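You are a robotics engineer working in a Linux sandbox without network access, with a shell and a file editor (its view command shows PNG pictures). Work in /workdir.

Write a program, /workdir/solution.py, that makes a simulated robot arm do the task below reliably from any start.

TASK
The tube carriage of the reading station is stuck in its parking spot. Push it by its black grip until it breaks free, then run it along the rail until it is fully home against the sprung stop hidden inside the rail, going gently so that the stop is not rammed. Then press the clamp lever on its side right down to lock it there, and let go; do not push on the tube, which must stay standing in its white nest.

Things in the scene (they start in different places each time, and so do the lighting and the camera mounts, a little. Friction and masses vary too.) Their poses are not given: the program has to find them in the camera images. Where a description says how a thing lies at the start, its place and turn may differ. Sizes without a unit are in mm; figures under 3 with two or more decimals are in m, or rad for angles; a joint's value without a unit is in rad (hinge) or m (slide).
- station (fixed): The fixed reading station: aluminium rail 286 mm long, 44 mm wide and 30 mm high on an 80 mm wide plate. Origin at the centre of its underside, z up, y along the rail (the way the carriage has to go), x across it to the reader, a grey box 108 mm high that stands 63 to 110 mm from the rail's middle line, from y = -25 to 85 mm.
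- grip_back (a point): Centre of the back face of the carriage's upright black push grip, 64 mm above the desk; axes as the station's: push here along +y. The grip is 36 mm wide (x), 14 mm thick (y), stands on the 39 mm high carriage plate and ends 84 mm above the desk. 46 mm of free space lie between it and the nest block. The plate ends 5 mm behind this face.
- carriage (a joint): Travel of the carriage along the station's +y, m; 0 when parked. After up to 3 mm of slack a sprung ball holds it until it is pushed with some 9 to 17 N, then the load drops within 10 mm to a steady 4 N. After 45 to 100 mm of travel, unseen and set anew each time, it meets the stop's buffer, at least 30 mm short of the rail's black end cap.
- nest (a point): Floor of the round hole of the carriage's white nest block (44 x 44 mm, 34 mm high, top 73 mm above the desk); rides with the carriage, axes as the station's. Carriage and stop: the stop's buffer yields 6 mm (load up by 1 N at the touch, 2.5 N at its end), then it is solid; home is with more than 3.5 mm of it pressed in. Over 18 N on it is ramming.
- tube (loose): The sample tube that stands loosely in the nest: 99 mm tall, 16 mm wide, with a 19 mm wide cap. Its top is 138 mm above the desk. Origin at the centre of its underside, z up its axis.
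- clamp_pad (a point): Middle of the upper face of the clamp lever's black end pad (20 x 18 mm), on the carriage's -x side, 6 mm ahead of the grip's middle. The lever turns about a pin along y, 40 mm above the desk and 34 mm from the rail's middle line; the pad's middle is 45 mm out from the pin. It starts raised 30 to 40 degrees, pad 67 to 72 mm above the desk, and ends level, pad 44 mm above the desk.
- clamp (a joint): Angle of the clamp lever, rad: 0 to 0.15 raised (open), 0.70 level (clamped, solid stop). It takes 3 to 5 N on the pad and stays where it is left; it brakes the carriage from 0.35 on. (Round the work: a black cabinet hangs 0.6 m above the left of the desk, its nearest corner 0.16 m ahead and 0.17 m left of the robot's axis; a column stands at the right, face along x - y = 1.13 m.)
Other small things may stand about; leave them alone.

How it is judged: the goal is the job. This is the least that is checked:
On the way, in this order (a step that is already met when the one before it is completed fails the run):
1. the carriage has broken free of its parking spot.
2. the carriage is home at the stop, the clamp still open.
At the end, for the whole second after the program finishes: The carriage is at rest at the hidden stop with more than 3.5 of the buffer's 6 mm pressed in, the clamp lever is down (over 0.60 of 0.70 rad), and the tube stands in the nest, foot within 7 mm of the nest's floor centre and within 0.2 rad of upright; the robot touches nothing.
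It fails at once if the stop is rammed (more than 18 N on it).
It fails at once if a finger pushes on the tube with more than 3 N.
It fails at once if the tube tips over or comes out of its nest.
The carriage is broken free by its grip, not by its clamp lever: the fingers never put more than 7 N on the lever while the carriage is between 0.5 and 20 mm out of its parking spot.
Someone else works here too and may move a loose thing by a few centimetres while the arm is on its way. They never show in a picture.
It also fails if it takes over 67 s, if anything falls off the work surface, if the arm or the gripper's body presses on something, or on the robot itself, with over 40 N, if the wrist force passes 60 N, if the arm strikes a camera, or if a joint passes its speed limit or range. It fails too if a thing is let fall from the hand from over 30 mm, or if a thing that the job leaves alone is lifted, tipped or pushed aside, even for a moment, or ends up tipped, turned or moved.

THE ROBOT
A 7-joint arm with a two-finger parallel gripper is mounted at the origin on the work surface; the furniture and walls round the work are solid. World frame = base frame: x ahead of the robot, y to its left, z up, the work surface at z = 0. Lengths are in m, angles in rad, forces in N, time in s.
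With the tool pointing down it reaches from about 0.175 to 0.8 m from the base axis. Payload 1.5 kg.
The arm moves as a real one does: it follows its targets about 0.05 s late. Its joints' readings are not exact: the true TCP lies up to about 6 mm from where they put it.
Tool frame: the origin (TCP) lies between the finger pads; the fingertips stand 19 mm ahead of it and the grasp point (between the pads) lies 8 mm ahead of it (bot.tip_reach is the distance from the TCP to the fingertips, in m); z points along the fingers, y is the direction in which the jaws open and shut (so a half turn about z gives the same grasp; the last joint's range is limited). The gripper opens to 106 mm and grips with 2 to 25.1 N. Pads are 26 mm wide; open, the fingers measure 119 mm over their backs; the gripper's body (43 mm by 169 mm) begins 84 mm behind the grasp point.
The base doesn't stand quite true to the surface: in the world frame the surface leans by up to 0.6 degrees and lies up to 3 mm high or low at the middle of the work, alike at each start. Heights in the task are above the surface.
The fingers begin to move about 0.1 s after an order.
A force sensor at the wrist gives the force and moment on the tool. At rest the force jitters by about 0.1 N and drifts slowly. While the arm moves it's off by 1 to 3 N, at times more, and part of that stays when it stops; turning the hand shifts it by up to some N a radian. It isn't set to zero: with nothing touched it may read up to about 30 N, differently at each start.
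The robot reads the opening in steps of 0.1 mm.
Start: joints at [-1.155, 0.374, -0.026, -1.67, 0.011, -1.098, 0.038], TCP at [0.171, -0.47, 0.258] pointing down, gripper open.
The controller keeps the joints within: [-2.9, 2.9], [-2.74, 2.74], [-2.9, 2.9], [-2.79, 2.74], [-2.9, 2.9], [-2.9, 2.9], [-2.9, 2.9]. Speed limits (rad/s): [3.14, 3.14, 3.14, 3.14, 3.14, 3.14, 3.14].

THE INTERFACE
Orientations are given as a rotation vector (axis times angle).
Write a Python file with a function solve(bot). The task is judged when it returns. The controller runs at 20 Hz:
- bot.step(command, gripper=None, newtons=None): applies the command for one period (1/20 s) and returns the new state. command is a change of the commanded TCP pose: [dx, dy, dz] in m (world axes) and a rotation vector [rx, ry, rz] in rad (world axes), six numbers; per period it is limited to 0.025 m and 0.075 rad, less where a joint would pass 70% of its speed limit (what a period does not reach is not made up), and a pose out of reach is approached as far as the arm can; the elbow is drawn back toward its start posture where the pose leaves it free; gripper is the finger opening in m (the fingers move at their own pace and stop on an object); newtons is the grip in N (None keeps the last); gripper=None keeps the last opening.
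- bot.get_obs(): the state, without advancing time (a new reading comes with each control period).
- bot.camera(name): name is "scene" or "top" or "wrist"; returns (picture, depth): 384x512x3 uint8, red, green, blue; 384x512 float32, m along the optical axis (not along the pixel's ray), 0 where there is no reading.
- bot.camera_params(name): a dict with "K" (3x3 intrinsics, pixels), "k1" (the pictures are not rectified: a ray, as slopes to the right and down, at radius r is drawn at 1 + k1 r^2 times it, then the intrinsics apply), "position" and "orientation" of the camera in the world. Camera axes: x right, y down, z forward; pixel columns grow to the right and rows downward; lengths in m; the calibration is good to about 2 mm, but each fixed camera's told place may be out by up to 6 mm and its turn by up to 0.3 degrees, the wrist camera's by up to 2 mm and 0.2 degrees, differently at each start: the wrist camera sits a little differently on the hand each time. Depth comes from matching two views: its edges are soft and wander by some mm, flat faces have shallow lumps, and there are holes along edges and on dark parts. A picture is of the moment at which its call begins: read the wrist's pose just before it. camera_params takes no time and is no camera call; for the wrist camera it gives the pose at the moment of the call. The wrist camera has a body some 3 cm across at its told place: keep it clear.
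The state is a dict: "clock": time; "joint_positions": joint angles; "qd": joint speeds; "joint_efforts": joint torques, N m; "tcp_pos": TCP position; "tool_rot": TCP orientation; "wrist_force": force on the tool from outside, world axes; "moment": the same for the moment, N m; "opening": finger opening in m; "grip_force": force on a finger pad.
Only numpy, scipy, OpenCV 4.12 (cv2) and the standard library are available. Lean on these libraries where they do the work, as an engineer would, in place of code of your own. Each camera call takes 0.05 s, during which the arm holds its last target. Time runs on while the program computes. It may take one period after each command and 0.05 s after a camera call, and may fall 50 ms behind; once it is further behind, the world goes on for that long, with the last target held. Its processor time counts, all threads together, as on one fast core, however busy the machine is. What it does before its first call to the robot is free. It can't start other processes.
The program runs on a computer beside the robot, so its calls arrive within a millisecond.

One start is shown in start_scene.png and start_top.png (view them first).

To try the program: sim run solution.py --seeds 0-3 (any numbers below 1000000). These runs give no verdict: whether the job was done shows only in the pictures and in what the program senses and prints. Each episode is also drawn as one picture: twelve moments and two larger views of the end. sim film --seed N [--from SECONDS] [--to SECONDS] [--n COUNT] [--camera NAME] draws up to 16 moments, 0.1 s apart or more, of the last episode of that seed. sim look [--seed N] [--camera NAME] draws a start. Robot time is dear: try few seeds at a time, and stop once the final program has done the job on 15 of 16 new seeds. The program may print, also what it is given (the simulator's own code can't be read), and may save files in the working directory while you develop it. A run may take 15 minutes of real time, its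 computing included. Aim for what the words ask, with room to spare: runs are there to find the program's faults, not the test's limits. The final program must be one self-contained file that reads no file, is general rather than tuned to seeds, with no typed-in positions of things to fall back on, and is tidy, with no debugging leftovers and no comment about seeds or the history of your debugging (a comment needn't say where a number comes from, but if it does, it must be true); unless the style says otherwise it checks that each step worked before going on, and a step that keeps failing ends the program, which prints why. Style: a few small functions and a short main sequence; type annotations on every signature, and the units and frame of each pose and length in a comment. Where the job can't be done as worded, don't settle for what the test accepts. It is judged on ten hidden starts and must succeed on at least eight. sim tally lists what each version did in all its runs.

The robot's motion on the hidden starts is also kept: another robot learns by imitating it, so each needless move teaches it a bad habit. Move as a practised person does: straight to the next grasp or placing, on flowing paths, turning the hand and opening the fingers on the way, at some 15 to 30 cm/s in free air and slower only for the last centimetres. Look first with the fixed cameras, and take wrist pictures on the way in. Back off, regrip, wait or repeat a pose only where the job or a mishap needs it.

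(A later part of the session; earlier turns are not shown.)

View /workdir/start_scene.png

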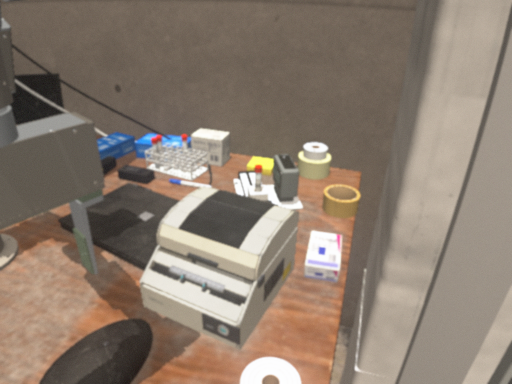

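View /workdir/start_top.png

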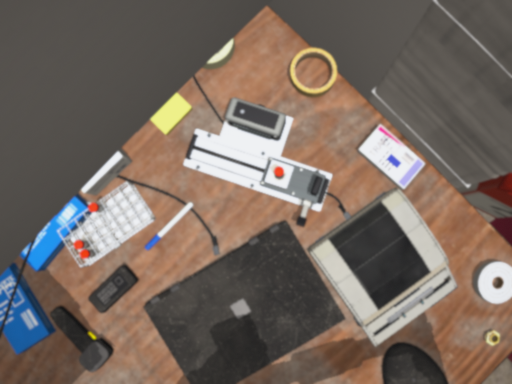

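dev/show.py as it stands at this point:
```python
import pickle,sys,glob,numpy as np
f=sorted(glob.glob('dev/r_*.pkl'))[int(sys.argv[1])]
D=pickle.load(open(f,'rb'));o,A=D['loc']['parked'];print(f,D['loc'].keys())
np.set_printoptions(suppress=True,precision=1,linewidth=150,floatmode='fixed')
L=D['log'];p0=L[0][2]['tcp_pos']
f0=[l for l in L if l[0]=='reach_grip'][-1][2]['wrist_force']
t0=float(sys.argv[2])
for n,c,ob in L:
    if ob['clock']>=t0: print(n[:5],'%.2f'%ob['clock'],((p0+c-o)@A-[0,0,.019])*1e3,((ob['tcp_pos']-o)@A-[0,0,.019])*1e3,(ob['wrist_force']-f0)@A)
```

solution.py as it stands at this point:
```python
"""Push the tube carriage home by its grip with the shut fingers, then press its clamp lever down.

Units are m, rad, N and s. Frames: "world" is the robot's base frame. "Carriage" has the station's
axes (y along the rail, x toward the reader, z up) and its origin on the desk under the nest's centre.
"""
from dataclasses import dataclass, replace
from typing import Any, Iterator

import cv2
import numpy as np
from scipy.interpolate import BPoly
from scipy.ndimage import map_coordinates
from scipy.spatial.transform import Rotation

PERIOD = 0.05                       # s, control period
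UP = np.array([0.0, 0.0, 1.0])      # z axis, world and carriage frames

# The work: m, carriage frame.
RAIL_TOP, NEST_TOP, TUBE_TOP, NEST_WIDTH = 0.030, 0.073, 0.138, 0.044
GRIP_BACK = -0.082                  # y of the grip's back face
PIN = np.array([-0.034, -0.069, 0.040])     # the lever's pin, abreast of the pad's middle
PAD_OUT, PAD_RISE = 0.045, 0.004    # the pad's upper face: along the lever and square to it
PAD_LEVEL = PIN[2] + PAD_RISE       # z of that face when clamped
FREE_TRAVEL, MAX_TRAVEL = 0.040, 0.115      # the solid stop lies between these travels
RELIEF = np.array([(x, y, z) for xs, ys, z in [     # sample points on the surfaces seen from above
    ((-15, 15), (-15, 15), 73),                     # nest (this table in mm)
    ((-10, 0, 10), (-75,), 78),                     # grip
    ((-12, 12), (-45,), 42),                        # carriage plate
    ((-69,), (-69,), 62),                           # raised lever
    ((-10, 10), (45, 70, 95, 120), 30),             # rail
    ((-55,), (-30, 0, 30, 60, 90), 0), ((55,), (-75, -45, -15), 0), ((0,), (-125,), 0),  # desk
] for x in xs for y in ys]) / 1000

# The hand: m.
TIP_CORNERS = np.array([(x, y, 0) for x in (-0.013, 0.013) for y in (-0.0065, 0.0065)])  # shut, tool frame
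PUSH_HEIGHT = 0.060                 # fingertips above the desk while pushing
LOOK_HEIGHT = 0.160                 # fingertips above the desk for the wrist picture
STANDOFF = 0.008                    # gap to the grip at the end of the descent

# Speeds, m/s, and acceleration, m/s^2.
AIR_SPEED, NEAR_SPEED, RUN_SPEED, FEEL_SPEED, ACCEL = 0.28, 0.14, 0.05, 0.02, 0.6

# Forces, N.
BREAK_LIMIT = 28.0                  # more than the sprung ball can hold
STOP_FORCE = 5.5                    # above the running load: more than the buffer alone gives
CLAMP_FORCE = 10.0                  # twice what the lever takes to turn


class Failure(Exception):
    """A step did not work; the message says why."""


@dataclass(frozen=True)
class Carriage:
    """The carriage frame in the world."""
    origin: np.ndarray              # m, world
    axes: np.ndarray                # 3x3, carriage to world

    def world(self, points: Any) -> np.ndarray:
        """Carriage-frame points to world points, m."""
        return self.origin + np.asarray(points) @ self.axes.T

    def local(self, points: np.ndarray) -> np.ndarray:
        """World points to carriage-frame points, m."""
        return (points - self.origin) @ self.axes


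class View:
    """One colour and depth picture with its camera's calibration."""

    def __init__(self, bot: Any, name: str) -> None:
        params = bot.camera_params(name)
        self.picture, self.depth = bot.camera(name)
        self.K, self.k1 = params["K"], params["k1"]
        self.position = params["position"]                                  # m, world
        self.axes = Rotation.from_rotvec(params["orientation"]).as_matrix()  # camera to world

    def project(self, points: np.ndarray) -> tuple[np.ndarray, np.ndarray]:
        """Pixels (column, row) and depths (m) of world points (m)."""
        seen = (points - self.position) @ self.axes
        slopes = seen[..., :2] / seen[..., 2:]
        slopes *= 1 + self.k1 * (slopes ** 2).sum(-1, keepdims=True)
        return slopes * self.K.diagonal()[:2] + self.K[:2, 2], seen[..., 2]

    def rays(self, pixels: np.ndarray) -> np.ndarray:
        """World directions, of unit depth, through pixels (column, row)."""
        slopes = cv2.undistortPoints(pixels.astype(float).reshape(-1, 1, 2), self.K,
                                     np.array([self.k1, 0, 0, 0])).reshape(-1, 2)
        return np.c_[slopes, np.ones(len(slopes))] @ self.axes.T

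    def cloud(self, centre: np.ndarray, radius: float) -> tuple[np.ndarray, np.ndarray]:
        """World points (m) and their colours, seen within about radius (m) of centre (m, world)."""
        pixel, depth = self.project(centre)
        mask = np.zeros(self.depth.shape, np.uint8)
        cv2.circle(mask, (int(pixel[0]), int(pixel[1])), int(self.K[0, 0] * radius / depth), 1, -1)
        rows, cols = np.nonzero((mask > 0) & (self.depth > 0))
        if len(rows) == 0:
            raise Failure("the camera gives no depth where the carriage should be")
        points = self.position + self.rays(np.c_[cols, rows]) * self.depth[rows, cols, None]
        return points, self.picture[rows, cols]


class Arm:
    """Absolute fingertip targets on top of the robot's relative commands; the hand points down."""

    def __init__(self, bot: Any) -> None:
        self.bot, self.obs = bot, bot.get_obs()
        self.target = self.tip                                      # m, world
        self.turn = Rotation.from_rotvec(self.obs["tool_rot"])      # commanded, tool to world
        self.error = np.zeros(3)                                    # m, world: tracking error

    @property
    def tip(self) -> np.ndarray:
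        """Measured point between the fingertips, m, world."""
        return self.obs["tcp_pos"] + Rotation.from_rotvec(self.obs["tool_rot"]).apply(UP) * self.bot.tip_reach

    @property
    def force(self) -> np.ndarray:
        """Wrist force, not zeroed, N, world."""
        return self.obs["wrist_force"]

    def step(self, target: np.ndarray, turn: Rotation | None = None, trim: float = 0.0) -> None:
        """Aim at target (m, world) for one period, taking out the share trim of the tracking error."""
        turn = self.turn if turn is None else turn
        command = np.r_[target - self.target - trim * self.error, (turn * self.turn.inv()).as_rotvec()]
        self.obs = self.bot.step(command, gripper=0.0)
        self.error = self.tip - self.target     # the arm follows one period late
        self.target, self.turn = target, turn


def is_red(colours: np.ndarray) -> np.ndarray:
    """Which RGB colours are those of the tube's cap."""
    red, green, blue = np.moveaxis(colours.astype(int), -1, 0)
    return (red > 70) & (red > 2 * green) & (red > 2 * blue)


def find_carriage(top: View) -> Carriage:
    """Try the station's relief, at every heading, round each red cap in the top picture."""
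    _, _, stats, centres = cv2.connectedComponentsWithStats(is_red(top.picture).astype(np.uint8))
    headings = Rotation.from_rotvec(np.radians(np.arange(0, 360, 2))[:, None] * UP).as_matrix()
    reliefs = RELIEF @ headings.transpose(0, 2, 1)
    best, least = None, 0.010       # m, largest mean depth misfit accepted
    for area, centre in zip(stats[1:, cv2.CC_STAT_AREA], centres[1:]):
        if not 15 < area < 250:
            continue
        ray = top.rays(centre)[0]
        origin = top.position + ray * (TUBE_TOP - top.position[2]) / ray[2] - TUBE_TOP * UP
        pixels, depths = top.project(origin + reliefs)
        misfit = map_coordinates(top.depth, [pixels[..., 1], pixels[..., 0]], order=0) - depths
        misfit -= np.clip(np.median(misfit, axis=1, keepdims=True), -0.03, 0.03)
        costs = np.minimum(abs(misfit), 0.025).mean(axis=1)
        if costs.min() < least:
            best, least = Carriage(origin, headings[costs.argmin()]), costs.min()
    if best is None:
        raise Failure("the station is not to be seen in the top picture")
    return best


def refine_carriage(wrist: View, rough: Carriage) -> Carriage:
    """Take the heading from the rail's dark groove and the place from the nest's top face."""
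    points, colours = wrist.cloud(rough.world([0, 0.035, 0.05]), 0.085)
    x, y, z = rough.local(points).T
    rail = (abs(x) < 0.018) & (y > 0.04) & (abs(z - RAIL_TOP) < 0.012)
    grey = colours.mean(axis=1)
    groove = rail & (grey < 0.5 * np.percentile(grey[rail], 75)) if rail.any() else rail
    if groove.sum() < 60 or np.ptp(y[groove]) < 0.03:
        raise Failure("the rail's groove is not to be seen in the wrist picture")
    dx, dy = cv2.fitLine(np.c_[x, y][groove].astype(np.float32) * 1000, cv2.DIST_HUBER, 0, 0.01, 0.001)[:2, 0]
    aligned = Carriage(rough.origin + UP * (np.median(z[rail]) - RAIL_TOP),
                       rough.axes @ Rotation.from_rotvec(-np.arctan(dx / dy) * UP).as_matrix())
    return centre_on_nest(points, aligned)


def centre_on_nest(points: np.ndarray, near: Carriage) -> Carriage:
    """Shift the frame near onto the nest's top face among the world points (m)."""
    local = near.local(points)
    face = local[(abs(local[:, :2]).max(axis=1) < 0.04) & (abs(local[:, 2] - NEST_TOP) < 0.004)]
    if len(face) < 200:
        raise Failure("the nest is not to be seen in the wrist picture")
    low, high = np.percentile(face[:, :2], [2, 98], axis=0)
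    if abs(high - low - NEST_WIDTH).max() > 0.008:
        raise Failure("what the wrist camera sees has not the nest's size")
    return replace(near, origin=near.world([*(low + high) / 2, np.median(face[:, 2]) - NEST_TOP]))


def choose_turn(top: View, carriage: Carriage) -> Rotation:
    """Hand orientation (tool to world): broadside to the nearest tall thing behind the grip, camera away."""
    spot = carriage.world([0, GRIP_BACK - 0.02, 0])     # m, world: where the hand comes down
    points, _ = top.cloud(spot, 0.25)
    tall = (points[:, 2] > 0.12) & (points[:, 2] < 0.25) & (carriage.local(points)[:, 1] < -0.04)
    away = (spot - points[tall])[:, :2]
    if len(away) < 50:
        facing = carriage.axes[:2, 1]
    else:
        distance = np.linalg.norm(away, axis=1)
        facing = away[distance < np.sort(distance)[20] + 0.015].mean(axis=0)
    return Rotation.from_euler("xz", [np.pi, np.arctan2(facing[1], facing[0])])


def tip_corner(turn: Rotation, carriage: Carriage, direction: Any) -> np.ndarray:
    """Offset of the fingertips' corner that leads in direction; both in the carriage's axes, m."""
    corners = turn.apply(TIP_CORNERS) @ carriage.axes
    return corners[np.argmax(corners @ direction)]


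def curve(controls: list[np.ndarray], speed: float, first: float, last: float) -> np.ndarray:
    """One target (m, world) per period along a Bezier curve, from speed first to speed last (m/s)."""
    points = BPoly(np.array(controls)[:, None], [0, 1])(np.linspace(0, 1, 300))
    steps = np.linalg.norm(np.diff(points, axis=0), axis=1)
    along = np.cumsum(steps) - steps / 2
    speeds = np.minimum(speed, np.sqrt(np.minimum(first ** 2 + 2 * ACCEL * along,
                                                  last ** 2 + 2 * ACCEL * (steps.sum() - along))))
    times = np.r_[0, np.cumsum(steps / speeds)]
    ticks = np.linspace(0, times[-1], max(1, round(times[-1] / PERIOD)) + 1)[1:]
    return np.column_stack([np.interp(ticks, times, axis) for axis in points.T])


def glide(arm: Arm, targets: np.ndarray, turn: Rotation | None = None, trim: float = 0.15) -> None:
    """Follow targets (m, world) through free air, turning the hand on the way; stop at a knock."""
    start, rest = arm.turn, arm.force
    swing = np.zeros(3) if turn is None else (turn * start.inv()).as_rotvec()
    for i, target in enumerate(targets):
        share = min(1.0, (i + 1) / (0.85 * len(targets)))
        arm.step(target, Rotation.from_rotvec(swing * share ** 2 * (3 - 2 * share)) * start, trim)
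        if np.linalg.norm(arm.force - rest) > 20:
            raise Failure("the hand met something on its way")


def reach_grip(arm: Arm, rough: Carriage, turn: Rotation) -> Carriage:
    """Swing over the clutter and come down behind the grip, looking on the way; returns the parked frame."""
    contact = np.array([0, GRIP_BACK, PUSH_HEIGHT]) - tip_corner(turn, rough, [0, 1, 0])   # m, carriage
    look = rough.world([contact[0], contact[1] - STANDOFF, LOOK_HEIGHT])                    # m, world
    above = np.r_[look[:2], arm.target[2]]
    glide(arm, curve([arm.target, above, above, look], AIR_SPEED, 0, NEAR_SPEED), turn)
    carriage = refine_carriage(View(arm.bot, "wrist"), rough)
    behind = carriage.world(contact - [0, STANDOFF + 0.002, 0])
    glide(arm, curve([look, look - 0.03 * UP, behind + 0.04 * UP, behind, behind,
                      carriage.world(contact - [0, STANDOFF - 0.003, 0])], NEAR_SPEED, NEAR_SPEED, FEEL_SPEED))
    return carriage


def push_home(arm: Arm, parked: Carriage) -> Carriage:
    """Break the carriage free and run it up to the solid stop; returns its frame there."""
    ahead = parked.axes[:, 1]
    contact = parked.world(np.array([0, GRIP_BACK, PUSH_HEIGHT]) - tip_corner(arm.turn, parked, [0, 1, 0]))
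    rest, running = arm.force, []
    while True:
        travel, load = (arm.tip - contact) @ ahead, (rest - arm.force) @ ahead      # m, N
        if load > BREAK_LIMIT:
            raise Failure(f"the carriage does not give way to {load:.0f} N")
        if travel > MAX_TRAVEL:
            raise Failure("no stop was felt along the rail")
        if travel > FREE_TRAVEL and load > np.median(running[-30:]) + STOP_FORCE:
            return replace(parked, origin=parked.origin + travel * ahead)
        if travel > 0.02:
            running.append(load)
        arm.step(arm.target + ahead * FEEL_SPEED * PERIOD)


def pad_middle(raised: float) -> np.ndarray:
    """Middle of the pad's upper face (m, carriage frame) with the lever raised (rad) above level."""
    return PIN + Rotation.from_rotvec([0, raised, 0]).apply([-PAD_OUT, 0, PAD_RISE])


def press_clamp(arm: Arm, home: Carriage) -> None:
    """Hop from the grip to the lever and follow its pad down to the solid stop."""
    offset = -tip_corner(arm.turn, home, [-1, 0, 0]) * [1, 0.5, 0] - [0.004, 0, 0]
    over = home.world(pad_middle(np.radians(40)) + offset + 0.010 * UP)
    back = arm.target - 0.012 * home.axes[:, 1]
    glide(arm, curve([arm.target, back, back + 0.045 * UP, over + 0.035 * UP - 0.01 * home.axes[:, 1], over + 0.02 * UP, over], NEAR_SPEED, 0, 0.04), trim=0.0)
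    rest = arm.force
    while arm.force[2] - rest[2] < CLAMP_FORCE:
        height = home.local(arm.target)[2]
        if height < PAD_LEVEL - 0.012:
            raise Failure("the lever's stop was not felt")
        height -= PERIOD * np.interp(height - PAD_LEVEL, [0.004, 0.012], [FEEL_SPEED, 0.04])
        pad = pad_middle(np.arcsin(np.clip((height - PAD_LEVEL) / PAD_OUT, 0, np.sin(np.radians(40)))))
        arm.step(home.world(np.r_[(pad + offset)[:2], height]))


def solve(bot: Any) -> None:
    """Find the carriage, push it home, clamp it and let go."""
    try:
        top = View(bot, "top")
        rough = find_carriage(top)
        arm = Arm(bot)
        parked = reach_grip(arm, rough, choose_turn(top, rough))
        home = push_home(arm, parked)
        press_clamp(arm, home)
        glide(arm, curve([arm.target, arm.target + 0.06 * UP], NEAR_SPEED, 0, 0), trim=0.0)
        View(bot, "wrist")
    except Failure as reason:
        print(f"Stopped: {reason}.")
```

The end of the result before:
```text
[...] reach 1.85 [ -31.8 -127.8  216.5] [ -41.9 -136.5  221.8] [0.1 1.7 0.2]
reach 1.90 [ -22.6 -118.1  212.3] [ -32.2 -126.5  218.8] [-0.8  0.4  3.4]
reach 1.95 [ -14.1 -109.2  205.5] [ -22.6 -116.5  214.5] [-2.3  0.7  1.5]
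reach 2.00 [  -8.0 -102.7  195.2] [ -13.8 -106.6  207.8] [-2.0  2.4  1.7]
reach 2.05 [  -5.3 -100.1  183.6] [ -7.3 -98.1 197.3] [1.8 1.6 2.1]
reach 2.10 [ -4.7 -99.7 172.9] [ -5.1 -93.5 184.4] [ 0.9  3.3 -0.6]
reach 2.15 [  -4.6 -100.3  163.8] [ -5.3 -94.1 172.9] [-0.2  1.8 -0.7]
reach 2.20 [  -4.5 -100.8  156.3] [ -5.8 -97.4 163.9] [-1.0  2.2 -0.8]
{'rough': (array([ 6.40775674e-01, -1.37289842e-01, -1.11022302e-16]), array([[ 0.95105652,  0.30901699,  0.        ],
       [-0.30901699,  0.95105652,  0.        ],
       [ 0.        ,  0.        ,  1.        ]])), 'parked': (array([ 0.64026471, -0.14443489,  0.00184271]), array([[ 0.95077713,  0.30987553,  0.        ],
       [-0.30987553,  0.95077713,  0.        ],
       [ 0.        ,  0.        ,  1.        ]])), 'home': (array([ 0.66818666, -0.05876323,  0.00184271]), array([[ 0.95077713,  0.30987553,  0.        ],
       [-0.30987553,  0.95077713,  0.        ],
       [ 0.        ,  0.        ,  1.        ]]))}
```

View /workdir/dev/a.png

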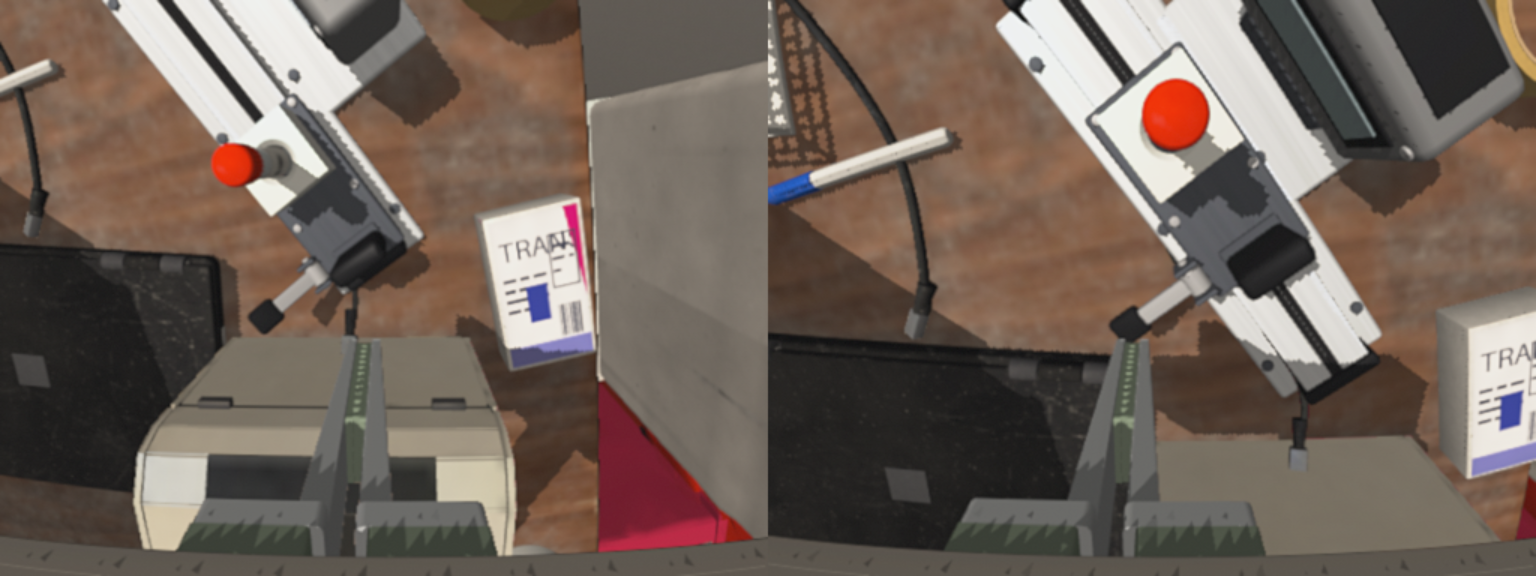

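```bash
cd /workdir; python3 - <<'E'
s=open('solution.py').read()
s=s[:s.index('def curve(')]
s=s.replace("from typing import Any, Iterator","from typing import Any")
s=s.replace("""# Speeds, m/s, and acceleration, m/s^2.
AIR_SPEED, NEAR_SPEED, RUN_SPEED, FEEL_SPEED, ACCEL = 0.28, 0.14, 0.05, 0.02, 0.6
""","""# Speeds, m/s, and acceleration, m/s^2.
AIR_SPEED, NEAR_SPEED, WORK_SPEED, FEEL_SPEED, ACCEL = 0.28, 0.15, 0.045, 0.022, 0.6
""")
s=s.replace("""STOP_FORCE = 5.5                    # above the running load: more than the buffer alone gives
CLAMP_FORCE = 10.0                  # twice what the lever takes to turn
""","""STOP_FORCE = 5.0                    # above the running load: twice what the buffer alone gives
CLAMP_FORCE = 9.0                   # well above what the lever takes to turn
KNOCK_FORCE = 20.0                  # unexpected in free air
""")
s=s.replace("PAD_LEVEL = PIN[2] + PAD_RISE       # z of that face when clamped\n","PAD_LEVEL = PIN[2] + PAD_RISE       # z of that face when clamped\nLEVER_OPEN = 0.70                   # rad above level, at most\n")
s=s.replace("FREE_TRAVEL, MAX_TRAVEL = 0.040, 0.115      # the solid stop lies between these travels","FREE_TRAVEL, MAX_TRAVEL = 0.040, 0.115      # the stop lies between these travels")
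s=s.replace("STANDOFF = 0.008                    # gap to the grip at the end of the descent","STANDOFF = 0.010                    # gap to the grip during the descent")
s=s.replace("wrist.cloud(rough.world([0, 0.035, 0.05]), 0.085)","wrist.cloud(rough.world([0, 0.045, 0.05]), 0.09)")
s+='''def curve(controls: list[np.ndarray], speed: float, first: float, last: float) -> np.ndarray:
    """One target per period along a Bezier curve (m, world); top, first and last speeds in m/s."""
    points = BPoly(np.array(controls)[:, None], [0, 1])(np.linspace(0, 1, 200))
    chords = np.diff(points, axis=0)
    lengths = np.linalg.norm(chords, axis=1)
    along = np.cumsum(lengths) - lengths / 2
    bend = np.linalg.norm(np.gradient(chords / lengths[:, None], axis=0), axis=1) / lengths     # 1/m
    caps = np.r_[first ** 2, np.minimum(speed ** 2, ACCEL / (bend + 1e-6)), last ** 2]          # speeds squared
    gaps = abs(along[:, None] - np.r_[0, along, lengths.sum()])
    times = np.r_[0, np.cumsum(lengths / np.sqrt((caps + 2 * ACCEL * gaps).min(axis=1)))]
    ticks = np.linspace(0, times[-1], max(1, round(times[-1] / PERIOD)) + 1)[1:]
    return np.column_stack([np.interp(ticks, times, axis) for axis in points.T])


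def glide(arm: Arm, targets: np.ndarray, turn: Rotation | None = None, trim: float = 0.0) -> None:
    """Follow targets (m, world), turning the hand to turn (tool to world) on the way; stop at a knock."""
    start, rest = arm.turn, arm.force
    swing = np.zeros(3) if turn is None else (turn * start.inv()).as_rotvec()
    for i, target in enumerate(targets):
        share = min(1.0, (i + 1) / (0.8 * len(targets)))
        arm.step(target, Rotation.from_rotvec(swing * share ** 2 * (3 - 2 * share)) * start, trim)
        if np.linalg.norm(arm.force - rest) > KNOCK_FORCE:
            raise Failure("the hand met something on its way")


def ease_off(arm: Arm, direction: np.ndarray) -> None:
    """Unload the springy arm along direction (unit, world), so that the fingers leave without rubbing."""
    distance = max(0.0, (arm.tip - arm.target) @ direction) + 0.002     # m
    glide(arm, curve([arm.target, arm.target + distance * direction], 1.5 * WORK_SPEED, 0, WORK_SPEED))


def push_point(turn: Rotation, carriage: Carriage) -> np.ndarray:
    """Fingertip point (m, world) at which the fingers' leading corner meets the middle of the grip."""
    return carriage.world(np.array([0, GRIP_BACK, PUSH_HEIGHT]) - tip_corner(turn, carriage, [0, 1, 0]))


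def reach_grip(arm: Arm, rough: Carriage, turn: Rotation) -> Carriage:
    """Swing over the clutter and come down behind the grip, looking on the way; returns the parked frame."""
    look = push_point(turn, rough) - STANDOFF * rough.axes[:, 1] + (LOOK_HEIGHT - PUSH_HEIGHT) * UP
    above = np.r_[look[:2], arm.target[2]]      # m, world, as are the other waypoints
    glide(arm, curve([arm.target, above, above, look], AIR_SPEED, 0, 0.1), turn, trim=0.1)
    try:
        parked = refine_carriage(View(arm.bot, "wrist"), rough)
    except Failure:                             # the arm has come to rest by now: look once more
        parked = refine_carriage(View(arm.bot, "wrist"), rough)
    contact, ahead = push_point(turn, parked), parked.axes[:, 1]
    behind = contact - STANDOFF * ahead
    descent = [look, look - 0.02 * UP, behind + 0.05 * UP, behind, contact - 0.5 * STANDOFF * ahead]
    glide(arm, curve(descent, NEAR_SPEED, 0.1, FEEL_SPEED), trim=0.1)
    return parked


def push_home(arm: Arm, parked: Carriage) -> Carriage:
    """Break the carriage free and run it up until it stalls on the solid stop; returns its frame there."""
    contact, ahead, rest = push_point(arm.turn, parked), parked.axes[:, 1], arm.force
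    travels, loads = [], []                     # m and N along the rail, once the carriage runs
    while True:
        travel, load = (arm.tip - contact) @ ahead, (rest - arm.force) @ ahead
        if travel > FREE_TRAVEL / 2:
            travels.append(travel)
            loads.append(load)
        if travel > FREE_TRAVEL and len(loads) > 4:
            extra = load - np.percentile(loads[-40:], 35)       # N above the running load
            if extra > STOP_FORCE and travel - travels[-3] < 0.0006:
                return replace(parked, origin=parked.origin + travel * ahead)
            if extra > 2.4 * STOP_FORCE:
                raise Failure("the carriage runs stiffly but meets no solid stop")
        if load > BREAK_LIMIT:
            raise Failure(f"the carriage does not give way to {load:.0f} N")
        if travel > MAX_TRAVEL:
            raise Failure("no stop was felt along the rail")
        # The speed goes by the target, which leads the fingers: the jump at breaking free ends short of the stop.
        speed = np.interp((arm.target - contact) @ ahead, [-0.002, 0.003, FREE_TRAVEL - 0.008, FREE_TRAVEL],
                          [FEEL_SPEED, WORK_SPEED, WORK_SPEED, FEEL_SPEED])
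        arm.step(arm.target + ahead * speed * PERIOD)


def press_point(turn: Rotation, carriage: Carriage, height: float) -> np.ndarray:
    """Fingertip point (m, world) at height (m, above the desk) whose outer corner rides the pad's arc."""
    raised = np.arcsin(np.clip((height - PAD_LEVEL) / PAD_OUT, 0, np.sin(LEVER_OPEN)))      # rad
    pad = PIN + Rotation.from_rotvec([0, raised, 0]).apply([-PAD_OUT - 0.004, 0, PAD_RISE])
    x, y, _ = pad - tip_corner(turn, carriage, [-1, 0, 0]) * [1, 0.5, 0]
    return carriage.world([x, y, height])


def reach_lever(arm: Arm, home: Carriage) -> None:
    """Leave the grip and arc over to just above the raised pad."""
    back = -home.axes[:, 1]
    ease_off(arm, back)
    over = press_point(arm.turn, home, 0.080)   # m, world
    hop = [arm.target, arm.target + 0.012 * back, over + 0.04 * back + 0.015 * UP, over + 0.03 * UP, over]
    glide(arm, curve(hop, NEAR_SPEED, WORK_SPEED, WORK_SPEED))


def press_lever(arm: Arm, home: Carriage) -> None:
    """Follow the pad down until the lever stands on its solid stop, then lift clear."""
    rest, height = arm.force[2], home.local(arm.target)[2]      # N; m above the desk
    while arm.force[2] - rest < CLAMP_FORCE and height > PAD_LEVEL - 0.012:
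        height -= PERIOD * np.interp(height - PAD_LEVEL, [0.002, 0.010], [FEEL_SPEED, WORK_SPEED])
        arm.step(press_point(arm.turn, home, height))
    ease_off(arm, UP)
    glide(arm, curve([arm.target, arm.target + 0.055 * UP], NEAR_SPEED, WORK_SPEED, 0))


def lever_is_down(wrist: View, home: Carriage) -> bool:
    """Whether the lever lies level; fails if the carriage has left the stop or the tube its nest."""
    points, colours = wrist.cloud(home.world([-0.02, -0.025, 0.06]), 0.08)
    seen = centre_on_nest(points, home)
    if home.local(seen.origin)[1] < -0.004:
        raise Failure("the carriage has slipped back from the stop")
    x, y, z = seen.local(points).T
    if (is_red(colours) & (np.hypot(x, y) < 0.015) & (abs(z - TUBE_TOP) < 0.008)).sum() < 50:
        raise Failure("the tube is not seen standing in its nest")
    lever = (abs(x - PIN[0] + 0.032) < 0.012) & (abs(y - PIN[1]) < 0.005) & (z > RAIL_TOP) & (z < 0.08)
    return bool(lever.sum() > 20 and np.median(z[lever]) < PAD_LEVEL + 0.002)


def lock_clamp(arm: Arm, home: Carriage) -> None:
    """Press the lever and look at the result; press again if it is not down."""
    for _ in range(3):
        press_lever(arm, home)
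        if lever_is_down(View(arm.bot, "wrist"), home):
            return
    raise Failure("the clamp lever is not down after three presses")


def solve(bot: Any) -> None:
    """Find the carriage, push it home, clamp it and let go."""
    arm = Arm(bot)
    try:
        top = View(bot, "top")
        rough = find_carriage(top)
        parked = reach_grip(arm, rough, choose_turn(top, rough))
        home = push_home(arm, parked)
        reach_lever(arm, home)
        lock_clamp(arm, home)
        print("Done: the carriage is home and clamped.")
    except Failure as reason:
        arm.step(arm.tip)           # leave no load on the work
        print(f"Stopped: {reason}.")
'''
open('solution.py','w').write(s)
E
cat > dev/sum.py <<'E'
import sys,pickle,glob,time
sys.path.insert(0,'.')
from solution import *
class B:
    def __init__(s,t): s.t=t
    def camera_params(s,n): return s.t[0]
    def camera(s,n): return s.t[1],s.t[2]
ims=[]
for f in sorted(glob.glob('dev/r_*.pkl'))[-int(sys.argv[1]):]:
    D=pickle.load(open(f,'rb'));L=D['log']
    if 'home' not in D['loc']: print(f,'NO HOME');continue
    P=Carriage(*D['loc']['parked']);H=Carriage(*D['loc']['home']);R=Carriage(*D['loc']['rough'])
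    w=View(B(D['pics'][-1]),'');ims.append(cv2.resize(w.picture[:290,100:420,::-1],None,fx=1.2,fy=1.2))
    pts,col=w.cloud(H.world([-0.02,-0.025,0.06]),0.08);S=centre_on_nest(pts,H);x,y,z=S.local(pts).T
    lv=(abs(x-PIN[0]+.032)<.012)&(abs(y-PIN[1])<.005)&(z>.03)&(z<.08)
    cap=is_red(col)&(abs(z-.138)<.008)
    pu=[l[2] for l in L if l[0]=='push_home'];ty=np.array([P.local(o['tcp_pos'])[1] for o in pu]);F=np.array([-o['wrist_force']@P.axes[:,1] for o in pu]);F-=np.median(F[:3])
    tn=Rotation.from_rotvec(pu[0]['tool_rot']);ty-=P.local(push_point(tn,P))[1]
    i0=np.argmax(F>2.5);run=np.percentile(F[ty>.02][-40:],35)
    lk=[l[2] for l in L if l[0]=='lock_clamp'];Fz=np.array([o['wrist_force'][2] for o in lk]);zz=min(H.local(o['tcp_pos'])[2] for o in lk)-.019
    hop=np.array([l[2]['wrist_force'] for l in L if l[0]=='reach_lever'][6:]);
    top=View(B(D['pics'][0]),'');T,_=top.cloud(P.world([0,-.1,0]),.3);T=T[(T[:,2]>.135)&(T[:,2]<.2)&(P.local(T)[:,1]<-.04)]
    cl=1
    for l in L:
        o=l[2];q=Rotation.from_rotvec(o['tool_rot']).inv().apply(T-o['tcp_pos'])
        if o['tcp_pos'][2]<.13: cl=min(cl,np.sort(np.linalg.norm(np.maximum(abs(q[:,:2])-[.0215,.0845],0),axis=1))[3])
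    dt=np.diff([l[2]['clock'] for l in L])
    print(f[-9:-4],P.origin[:2].round(3),'yaw %.1f(%.1f)'%tuple(np.degrees(np.arctan2(c.axes[1,0],c.axes[0,0])) for c in(P,R)),'hand %.0f'%tn.as_euler('xyz',degrees=True)[2],
      'touch %.1f brk %.1f vmax %.0f fastend %.0f trav %.1f run %.1f stop+%.1f'%(ty[i0]*1e3,F[ty<.02].max(),np.diff(ty).max()*2e4,ty[1:][np.diff(ty)>.003].max()*1e3,ty[-1]*1e3,run,F[-1]-run),
      '| seen',(H.local(S.origin)*1e3).round(1),'lever %.1f n%d tipz %.1f Fz %.1f hopF %.1f cap'%(np.median(z[lv])*1e3,lv.sum(),zz*1e3,Fz.max()-Fz[0],np.linalg.norm(hop-np.median(hop,0),axis=1).max()),(np.array([x[cap].mean(),y[cap].mean()])*1e3).round(1),'clr %.0f gap %.2f pics %d'%(cl*1e3,dt.max(),len(D['pics'])))
while len(ims)%4: ims.append(ims[0]*0)
cv2.imwrite('dev/a.png',np.vstack([np.hstack(ims[i:i+4]) for i in range(0,len(ims),4)]))
E
cat solution.py dev/wrap.py > dev/t.py; sim run dev/t.py --seeds 10-12; python3 dev/sum.py 4;python3 dev/show.py -1 1.8
```

```text
seed 10: ran (11.75 s)
  peaks (forces smoothed over 0.04 s; joint_speed as a share of its limit): {'wrist_N': 16.48, 'joint_speed': 0.26}
  printed:
    Done: the carriage is home and clamped.
    /workdir/dev/r_1799216215013.pkl
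seed 11: ran (11.2 s)
  peaks (forces smoothed over 0.04 s; joint_speed as a share of its limit): {'wrist_N': 11.96, 'joint_speed': 0.25}
  printed:
    Done: the carriage is home and clamped.
    /workdir/dev/r_1799216215432.pkl
seed 12: ran (11.75 s)
  peaks (forces smoothed over 0.04 s; joint_speed as a share of its limit): {'wrist_N': 15.31, 'joint_speed': 0.24}
  printed:
    Done: the carriage is home and clamped.
    /workdir/dev/r_1799216215177.pkl
seed 10 drawn, picture: /workdir/pics/film_10_10.png
seed 11 drawn, picture: /workdir/pics/film_10_11.png
seed 12 drawn, picture: /workdir/pics/film_10_12.png
3 run
dev/r_1799216215432.pkl dict_keys(['rough', 'parked', 'home'])
reach 1.80 [ -57.0 -159.0  219.9] [ -66.3 -168.5  224.6] [-0.2 -0.6  1.8]
reach 1.85 [ -48.6 -148.1  217.7] [ -57.7 -157.5  222.8] [ 0.4 -0.9  1.4]
reach 1.90 [ -41.0 -138.3  214.9] [ -49.3 -146.5  220.5] [0.1 0.2 0.3]
reach 1.95 [ -34.5 -129.9  211.6] [ -41.6 -136.1  217.4] [-0.4  0.9  0.4]
reach 2.00 [ -29.1 -123.1  207.7] [ -35.1 -126.9  213.8] [0.3 0.7 0.8]
reach 2.05 [ -25.0 -117.9  203.2] [ -30.0 -119.4  209.7] [-0.4  1.0  0.7]
reach 2.10 [ -21.9 -114.2  198.3] [ -26.2 -114.2  205.0] [-0.1  1.1  2.3]
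reach 2.15 [ -19.7 -111.6  192.6] [ -23.1 -111.5  200.1] [0.6 1.0 0.2]
reach 2.20 [ -18.0 -109.7  185.5] [ -20.7 -110.3  194.7] [-0.0  0.4  0.1]
reach 2.25 [ -17.1 -108.4  176.7] [ -18.6 -109.7  188.3] [-1.2 -0.3  1.6]
reach 2.30 [ -16.8 -107.7  167.9] [ -16.5 -109.0  180.3] [ 0.9 -0.8  1.9]
reach 2.35 [ -16.9 -107.4  160.5] [ -16.8 -108.4  171.0] [ 1.1  0.3 -0.2]
reach 2.40 [ -16.9 -107.1  154.7] [ -17.7 -108.3  162.6] [ 0.4 -0.6  0.2]
reach 2.50 [ -16.5 -106.9  149.1] [ -18.7 -108.3  155.1] [-1.7  0.5  0.8]
reach 2.55 [ -15.2 -106.7  142.5] [ -15.4 -108.9  154.6] [-0.3 -0.2  3.6]
reach 2.60 [ -13.9 -106.4  135.0] [ -13.4 -108.2  148.8] [-0.6  0.8  3.0]
reach 2.65 [ -12.4 -106.2  127.5] [ -13.6 -107.4  139.1] [0.4 0.8 0.6]
reach 2.70 [ -10.9 -106.1  120.2] [ -13.2 -107.0  129.9] [-0.4  0.6  0.7]
reach 2.75 [  -9.3 -106.0  113.1] [ -11.8 -106.9  122.1] [-0.6  0.4  0.7]
reach 2.80 [  -7.7 -105.9  106.1] [ -10.5 -106.9  114.8] [ 2.4 -0.7  1.5]
reach 2.85 [  -6.3 -105.8   99.0] [  -9.6 -106.7  107.4] [-0.3 -0.0  1.7]
reach 2.90 [  -5.0 -105.6   91.9] [  -8.1 -106.4  100.3] [-0.4  0.6  1.2]
reach 2.95 [  -3.8 -105.3   84.8] [  -6.4 -106.3   93.6] [-0.2 -0.2  1.7]
reach 3.00 [  -2.9 -104.9   77.6] [  -4.9 -106.0   86.7] [-0.5  1.1  1.0]
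reach 3.05 [  -2.2 -104.4   70.7] [  -3.9 -105.7   79.7] [0.2 0.2 1.2]
reach 3.10 [  -1.8 -103.7   65.2] [  -3.3 -105.2   72.8] [ 0.3 -0.4  1.4]
reach 3.15 [  -1.6 -102.9   61.1] [  -2.8 -104.6   67.1] [-1.0  0.8  0.7]
reach 3.20 [  -1.5 -101.9   58.6] [  -2.6 -103.9   63.2] [-0.7 -0.3  0.2]
reach 3.25 [  -1.5 -100.9   57.7] [  -2.5 -102.9   61.0] [0.0 0.0 0.0]
push_ 3.30 [ -1.5 -99.8  57.7] [  -3.0 -101.7   60.3] [-0.6  0.2 -0.1]
push_ 3.35 [ -1.5 -98.7  57.7] [  -2.9 -100.4   60.8] [-1.1  0.4  0.5]
push_ 3.40 [ -1.5 -97.6  57.7] [ -2.2 -99.2  61.5] [-0.4  0.7  0.6]
push_ 3.45 [ -1.5 -96.4  57.7] [ -2.1 -98.1  61.7] [-0.0  0.5  1.1]
push_ 3.50 [ -1.5 -95.0  57.7] [ -2.2 -97.1  61.8] [-0.5  0.3  1.1]
push_ 3.55 [ -1.5 -93.2  57.7] [ -2.0 -95.9  62.0] [-0.8 -0.1  1.7]
push_ 3.60 [ -1.5 -91.0  57.7] [ -1.9 -94.3  62.0] [-0.4 -0.2  0.9]
push_ 3.65 [ -1.5 -88.8  57.7] [ -2.0 -94.2  62.1] [-0.4 -3.0  0.9]
push_ 3.70 [ -1.5 -86.5  57.7] [ -2.0 -94.0  62.0] [-1.0 -3.8  1.6]
push_ 3.75 [ -1.5 -84.3  57.7] [ -2.0 -92.4  62.1] [-0.7 -4.0  1.0]
push_ 3.80 [ -1.5 -82.0  57.7] [ -1.9 -91.0  62.2] [-0.1 -7.9  0.5]
push_ 3.85 [ -1.5 -79.8  57.7] [ -2.0 -90.7  62.2] [ 0.3 -8.0  1.3]
push_ 3.90 [ -1.5 -77.5  57.7] [ -2.0 -90.5  62.3] [ 0.2 -9.8  0.4]
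push_ 3.95 [ -1.5 -75.3  57.7] [ -2.0 -90.3  62.4] [  0.1 -11.3   0.9]
push_ 4.00 [ -1.5 -73.0  57.7] [ -2.0 -89.2  62.4] [  0.6 -10.8   1.3]
push_ 4.05 [ -1.5 -70.8  57.7] [ -2.0 -85.6  62.3] [-0.5 -8.0  1.8]
push_ 4.10 [ -1.5 -68.5  57.7] [ -1.8 -78.2  62.1] [ 0.2 -5.1  1.4]
push_ 4.15 [ -1.5 -66.3  57.7] [ -1.7 -71.2  62.1] [-1.0 -3.7  1.0]
push_ 4.20 [ -1.5 -64.0  57.7] [ -1.6 -67.1  62.0] [-0.9 -2.4  1.5]
push_ 4.25 [ -1.5 -61.8  57.7] [ -1.5 -65.3  62.1] [-0.5 -2.6  1.9]
push_ 4.30 [ -1.5 -59.8  57.7] [ -1.5 -64.2  62.1] [-0.3 -3.6  1.5]
push_ 4.35 [ -1.5 -58.2  57.7] [ -1.5 -62.3  62.1] [ 0.9 -3.8  2.7]
push_ 4.40 [ -1.5 -56.7  57.7] [ -1.5 -60.1  62.1] [ 0.5 -3.3  3.3]
push_ 4.45 [ -1.5 -55.5  57.7] [ -1.4 -58.0  62.1] [ 0.1 -2.9  3.5]
push_ 4.50 [ -1.5 -54.4  57.7] [ -1.4 -56.3  62.0] [ 0.4 -3.4  3.7]
push_ 4.55 [ -1.5 -53.3  57.7] [ -1.4 -55.1  62.0] [ 0.3 -3.0  3.7]
push_ 4.60 [ -1.5 -52.2  57.7] [ -1.4 -54.2  62.0] [ 0.3 -3.0  4.0]
push_ 4.65 [ -1.5 -51.1  57.7] [ -1.4 -53.3  62.0] [ 0.8 -3.4  4.1]
push_ 4.70 [ -1.5 -50.0  57.7] [ -1.4 -52.3  62.0] [ 0.9 -3.6  4.0]
push_ 4.75 [ -1.5 -48.9  57.7] [ -1.4 -51.2  62.0] [ 1.1 -2.9  3.8]
push_ 4.80 [ -1.5 -47.8  57.7] [ -1.5 -49.9  61.8] [ 1.2 -3.0  3.9]
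push_ 4.85 [ -1.5 -46.7  57.7] [ -1.7 -48.7  61.5] [ 1.7 -3.1  3.5]
push_ 4.90 [ -1.5 -45.6  57.7] [ -1.8 -47.5  61.4] [ 1.3 -3.1  3.2]
push_ 4.95 [ -1.5 -44.5  57.7] [ -1.8 -46.4  61.4] [ 2.2 -3.5  2.8]
push_ 5.00 [ -1.5 -43.4  57.7] [ -1.8 -45.3  61.4] [ 2.2 -4.2  3.1]
push_ 5.05 [ -1.5 -42.3  57.7] [ -1.8 -44.2  61.4] [ 1.8 -3.8  3.1]
push_ 5.10 [ -1.5 -41.2  57.7] [ -1.7 -43.1  61.5] [ 1.5 -3.6  3.3]
push_ 5.15 [ -1.5 -40.1  57.7] [ -1.8 -42.0  61.4] [ 1.9 -3.2  3.2]
push_ 5.20 [ -1.5 -39.0  57.7] [ -2.0 -40.9  61.3] [ 2.3 -3.1  2.2]
push_ 5.25 [ -1.5 -37.9  57.7] [ -2.4 -39.8  61.1] [ 2.1 -3.6  2.5]
push_ 5.30 [ -1.5 -36.8  57.7] [ -2.5 -38.6  61.1] [ 2.0 -3.5  2.2]
push_ 5.35 [ -1.5 -35.7  57.7] [ -2.5 -37.5  61.1] [ 1.9 -3.1  2.0]
push_ 5.40 [ -1.5 -34.6  57.7] [ -2.4 -36.4  61.1] [ 2.2 -3.3  2.2]
push_ 5.45 [ -1.5 -33.5  57.7] [ -2.4 -35.4  61.1] [ 2.2 -3.3  1.8]
push_ 5.50 [ -1.5 -32.4  57.7] [ -2.4 -34.2  61.1] [ 2.5 -3.2  1.5]
push_ 5.55 [ -1.5 -31.3  57.7] [ -2.4 -33.1  61.1] [ 2.3 -3.0  1.6]
push_ 5.60 [ -1.5 -30.2  57.7] [ -2.4 -32.1  61.1] [ 2.1 -3.7  1.4]
push_ 5.65 [ -1.5 -29.1  57.7] [ -2.4 -31.0  61.1] [ 2.3 -3.0  0.9]
push_ 5.70 [ -1.5 -28.0  57.7] [ -2.4 -29.9  61.2] [ 2.4 -4.2  1.0]
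push_ 5.75 [ -1.5 -26.9  57.7] [ -2.3 -28.7  61.2] [ 2.5 -4.0  1.1]
push_ 5.80 [ -1.5 -25.8  57.7] [ -2.3 -27.6  61.2] [ 2.8 -4.0  0.8]
push_ 5.85 [ -1.5 -24.7  57.7] [ -2.3 -26.5  61.2] [ 2.9 -4.0  0.9]
push_ 5.90 [ -1.5 -23.6  57.7] [ -2.3 -25.4  61.2] [ 3.0 -3.3  0.9]
push_ 5.95 [ -1.5 -22.5  57.7] [ -2.3 -24.4  61.2] [ 3.1 -3.4  0.7]
push_ 6.00 [ -1.5 -21.4  57.7] [ -2.5 -23.2  61.2] [ 2.4 -3.4  0.6]
push_ 6.05 [ -1.5 -20.3  57.7] [ -2.5 -22.2  61.2] [ 2.4 -3.7  0.6]
push_ 6.10 [ -1.5 -19.2  57.7] [ -2.5 -21.0  61.2] [ 2.0 -3.6  1.1]
push_ 6.15 [ -1.5 -18.1  57.7] [ -2.5 -20.0  61.2] [ 2.5 -3.2  1.1]
push_ 6.20 [ -1.5 -17.0  57.7] [ -2.5 -18.8  61.2] [ 2.1 -3.3  0.9]
push_ 6.25 [ -1.5 -15.9  57.7] [ -2.5 -17.8  61.2] [ 2.4 -3.5  0.3]
push_ 6.30 [ -1.5 -14.8  57.7] [ -2.5 -16.7  61.2] [ 2.3 -3.6  0.4]
push_ 6.35 [ -1.5 -13.7  57.7] [ -2.5 -15.6  61.3] [ 2.5 -4.0  0.2]
push_ 6.40 [ -1.5 -12.6  57.7] [ -2.4 -14.6  61.3] [ 2.5 -3.9  0.3]
push_ 6.45 [ -1.5 -11.5  57.7] [ -2.4 -14.2  61.2] [ 2.3 -4.5  0.4]
push_ 6.50 [ -1.5 -10.4  57.7] [ -2.4 -13.8  61.3] [ 2.0 -4.8  0.3]
push_ 6.55 [-1.5 -9.3 57.7] [ -2.4 -13.3  61.3] [ 2.2 -4.7  0.5]
push_ 6.60 [-1.5 -8.2 57.7] [ -2.4 -12.4  61.4] [ 2.1 -4.8  0.5]
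push_ 6.65 [-1.5 -7.1 57.7] [ -2.4 -11.4  61.3] [ 2.3 -4.8  0.4]
push_ 6.70 [-1.5 -6.0 57.7] [ -2.4 -10.6  61.3] [ 2.4 -5.3 -0.2]
push_ 6.75 [-1.5 -4.9 57.7] [-2.3 -9.8 61.4] [ 2.2 -5.4  0.7]
push_ 6.80 [-1.5 -3.8 57.7] [-2.4 -9.1 61.3] [ 2.5 -5.8 -0.2]
push_ 6.85 [-1.5 -2.7 57.7] [-2.3 -8.3 61.4] [ 2.3 -5.7  0.2]
push_ 6.90 [-1.5 -1.6 57.7] [-2.4 -8.2 61.4] [ 2.7 -7.4  0.3]
push_ 6.95 [-1.5 -0.5 57.7] [-2.3 -8.1 61.4] [ 2.6 -7.5  0.4]
push_ 7.00 [-1.5  0.6 57.7] [-2.4 -8.1 61.5] [ 2.5 -8.4  0.3]
push_ 7.05 [-1.5  1.7 57.7] [-2.3 -8.0 61.5] [ 2.2 -9.1  0.4]
reach 7.10 [-1.5  1.0 57.7] [-2.3 -8.0 61.5] [  2.2 -10.0   0.7]
reach 7.15 [-1.5 -1.0 57.7] [-2.3 -8.0 61.5] [ 2.4 -8.9  0.3]
reach 7.20 [-1.5 -3.9 57.7] [-2.4 -8.0 61.4] [ 2.1 -7.8  0.9]
reach 7.25 [-1.5 -7.0 57.7] [-2.3 -8.1 61.3] [ 1.5 -4.9  2.0]
reach 7.30 [-1.5 -9.6 57.7] [-2.3 -8.3 61.2] [ 1.1 -2.9  2.4]
reach 7.35 [ -2.1 -11.6  58.2] [-2.6 -8.5 60.9] [ 0.9 -0.9  0.7]
reach 7.40 [ -4.4 -13.4  59.7] [-4.8 -8.7 60.3] [-0.4  0.5 -0.1]
reach 7.45 [ -8.2 -14.5  62.3] [-8.2 -9.3 60.6] [-0.8  0.6 -0.1]
reach 7.50 [-13.4 -14.7  66.0] [-12.1 -10.9  63.4] [-1.5  1.0 -0.3]
reach 7.55 [-19.5 -13.9  70.4] [-16.6 -13.2  68.2] [-0.9 -0.5  0.3]
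reach 7.60 [-25.5 -12.2  74.9] [-22.1 -14.1  73.8] [-0.8 -0.8  0.3]
reach 7.65 [-31.3  -9.6  79.3] [-27.9 -12.4  79.2] [-0.5  0.5  1.2]
reach 7.70 [-36.8  -6.3  83.4] [-33.6  -8.9  83.9] [-1.1  0.6  2.1]
reach 7.75 [-42.0  -2.1  87.2] [-39.1  -5.0  88.1] [-0.4  0.3  1.7]
reach 7.80 [-46.7   2.9  90.4] [-44.0  -1.2  92.0] [-0.4  0.5  1.9]
reach 7.85 [-50.3   8.2  92.3] [-48.4   3.4  95.3] [-0.8 -0.2  2.1]
reach 7.90 [-52.6  12.8  92.5] [-51.6   9.1  97.4] [-2.0 -1.1  1.3]
reach 7.95 [-54.0  16.7  91.4] [-53.7  14.9  97.7] [-2.3  1.5  1.7]
reach 8.00 [-54.8  19.7  89.0] [-55.1  19.1  96.0] [-1.0  1.4  1.6]
reach 8.05 [-55.1  21.9  85.3] [-55.7  21.5  93.7] [-1.2 -0.4  0.9]
reach 8.10 [-55.2  22.9  80.8] [-55.5  22.8  89.8] [-0.7  0.6  1.2]
reach 8.15 [-55.2  23.1  77.7] [-56.0  23.4  84.6] [ 0.6  1.8 -0.1]
lock_ 8.20 [-55.2  23.1  75.5] [-57.1  23.0  79.9] [-0.4  0.7 -0.2]
lock_ 8.25 [-55.2  23.1  73.2] [-57.1  22.0  77.4] [-1.1  0.2  0.3]
lock_ 8.30 [-55.2  23.1  71.0] [-56.1  21.3  76.1] [-0.1 -0.0  1.0]
lock_ 8.35 [-57.1  23.1  68.7] [-55.4  21.3  74.3] [ 0.1 -0.2  0.6]
lock_ 8.40 [-59.0  23.1  66.5] [-57.3  21.3  71.9] [-0.3  0.2  0.7]
lock_ 8.45 [-60.8  23.1  64.2] [-58.7  21.4  70.2] [ 0.0 -0.3  2.7]
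lock_ 8.50 [-62.3  23.1  62.0] [-59.7  21.4  69.1] [ 1.4 -0.1  2.5]
lock_ 8.55 [-63.6  23.1  59.7] [-61.0  21.4  67.0] [ 1.7 -0.7  3.3]
lock_ 8.60 [-64.8  23.1  57.5] [-62.7  21.6  64.4] [ 1.6 -1.1  2.5]
lock_ 8.65 [-65.9  23.1  55.2] [-64.0  21.5  61.9] [ 2.0 -0.5  3.1]
lock_ 8.70 [-66.8  23.1  53.0] [-65.0  21.6  59.5] [ 2.4 -0.4  2.9]
lock_ 8.75 [-67.5  23.1  50.7] [-65.9  21.6  57.2] [ 2.1 -0.8  2.7]
lock_ 8.80 [-68.1  23.1  48.6] [-66.7  21.6  54.9] [ 3.0 -1.1  3.7]
lock_ 8.85 [-68.6  23.1  46.8] [-67.5  21.8  52.7] [ 2.9 -1.0  4.0]
lock_ 8.90 [-68.9  23.1  45.3] [-68.4  21.9  50.7] [ 2.7 -0.8  3.5]
lock_ 8.95 [-69.1  23.1  44.0] [-69.1  22.1  49.0] [ 2.1 -1.1  3.7]
lock_ 9.00 [-69.2  23.1  42.8] [-69.6  22.2  47.6] [ 2.4 -0.6  3.7]
lock_ 9.05 [-69.3  23.1  41.7] [-69.9  22.3  46.4] [ 1.6 -0.8  4.2]
lock_ 9.10 [-69.3  23.1  40.6] [-70.0  22.3  45.5] [ 1.6 -0.8  7.4]
lock_ 9.15 [-69.3  23.1  39.5] [-70.0  22.3  45.4] [ 0.3 -0.5 10.6]
lock_ 9.20 [-69.3  23.1  40.3] [-70.0  22.3  45.3] [-0.6 -0.5 14.6]
lock_ 9.25 [-69.3  23.1  42.4] [-70.0  22.3  45.3] [ 0.2 -0.5 11.0]
lock_ 9.30 [-69.3  23.1  45.2] [-70.1  22.3  45.6] [ 2.9 -0.2  3.4]
lock_ 9.35 [-69.3  23.1  48.1] [-74.4  22.3  45.9] [-1.7  1.1 -1.0]
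lock_ 9.40 [-69.3  23.1  52.5] [-75.8  22.8  47.9] [-1.1  1.4 -0.9]
lock_ 9.45 [-69.3  23.1  58.4] [-74.6  22.9  52.9] [-0.2  1.1  0.5]
lock_ 9.50 [-69.3  23.1  65.6] [-73.8  22.4  59.8] [ 0.7  0.8 -1.2]
lock_ 9.55 [-69.3  23.1  73.1] [-72.8  22.4  67.9] [ 0.1 -0.1 -0.2]
lock_ 9.60 [-69.3  23.1  80.5] [-71.8  22.9  76.7] [-1.0  1.1  0.9]
lock_ 9.65 [-69.3  23.1  87.3] [-71.2  23.2  84.9] [0.6 1.2 0.4]
lock_ 9.70 [-69.3  23.1  92.7] [-70.9  22.9  92.1] [ 0.0 -0.5  0.1]
lock_ 9.75 [-69.3  23.1  96.7] [-70.4  22.7  97.9] [-1.4  0.9  1.0]
lock_ 9.80 [-69.3  23.1  99.1] [-70.2  23.0 101.8] [-0.6 -0.4  1.2]
lock_ 9.85 [-69.3  23.1 100.2] [-70.3  23.0 103.8] [-0.7  0.1  1.7]
Traceback (most recent call last):
  File "/workdir/dev/sum.py", line 20, in <module>
    lk=[l[2] for l in L if l[0]=='lock_clamp'];Fz=np.array([o['wrist_force'][2] for o in lk]);zz=min(H.local(o['tcp_pos'])[2] for o in lk)-.019
                                                                                                 ~~~^^^^^^^^^^^^^^^^^^^^^^^^^^^^^^^^^^^^^^
ValueError: min() iterable argument is empty
```

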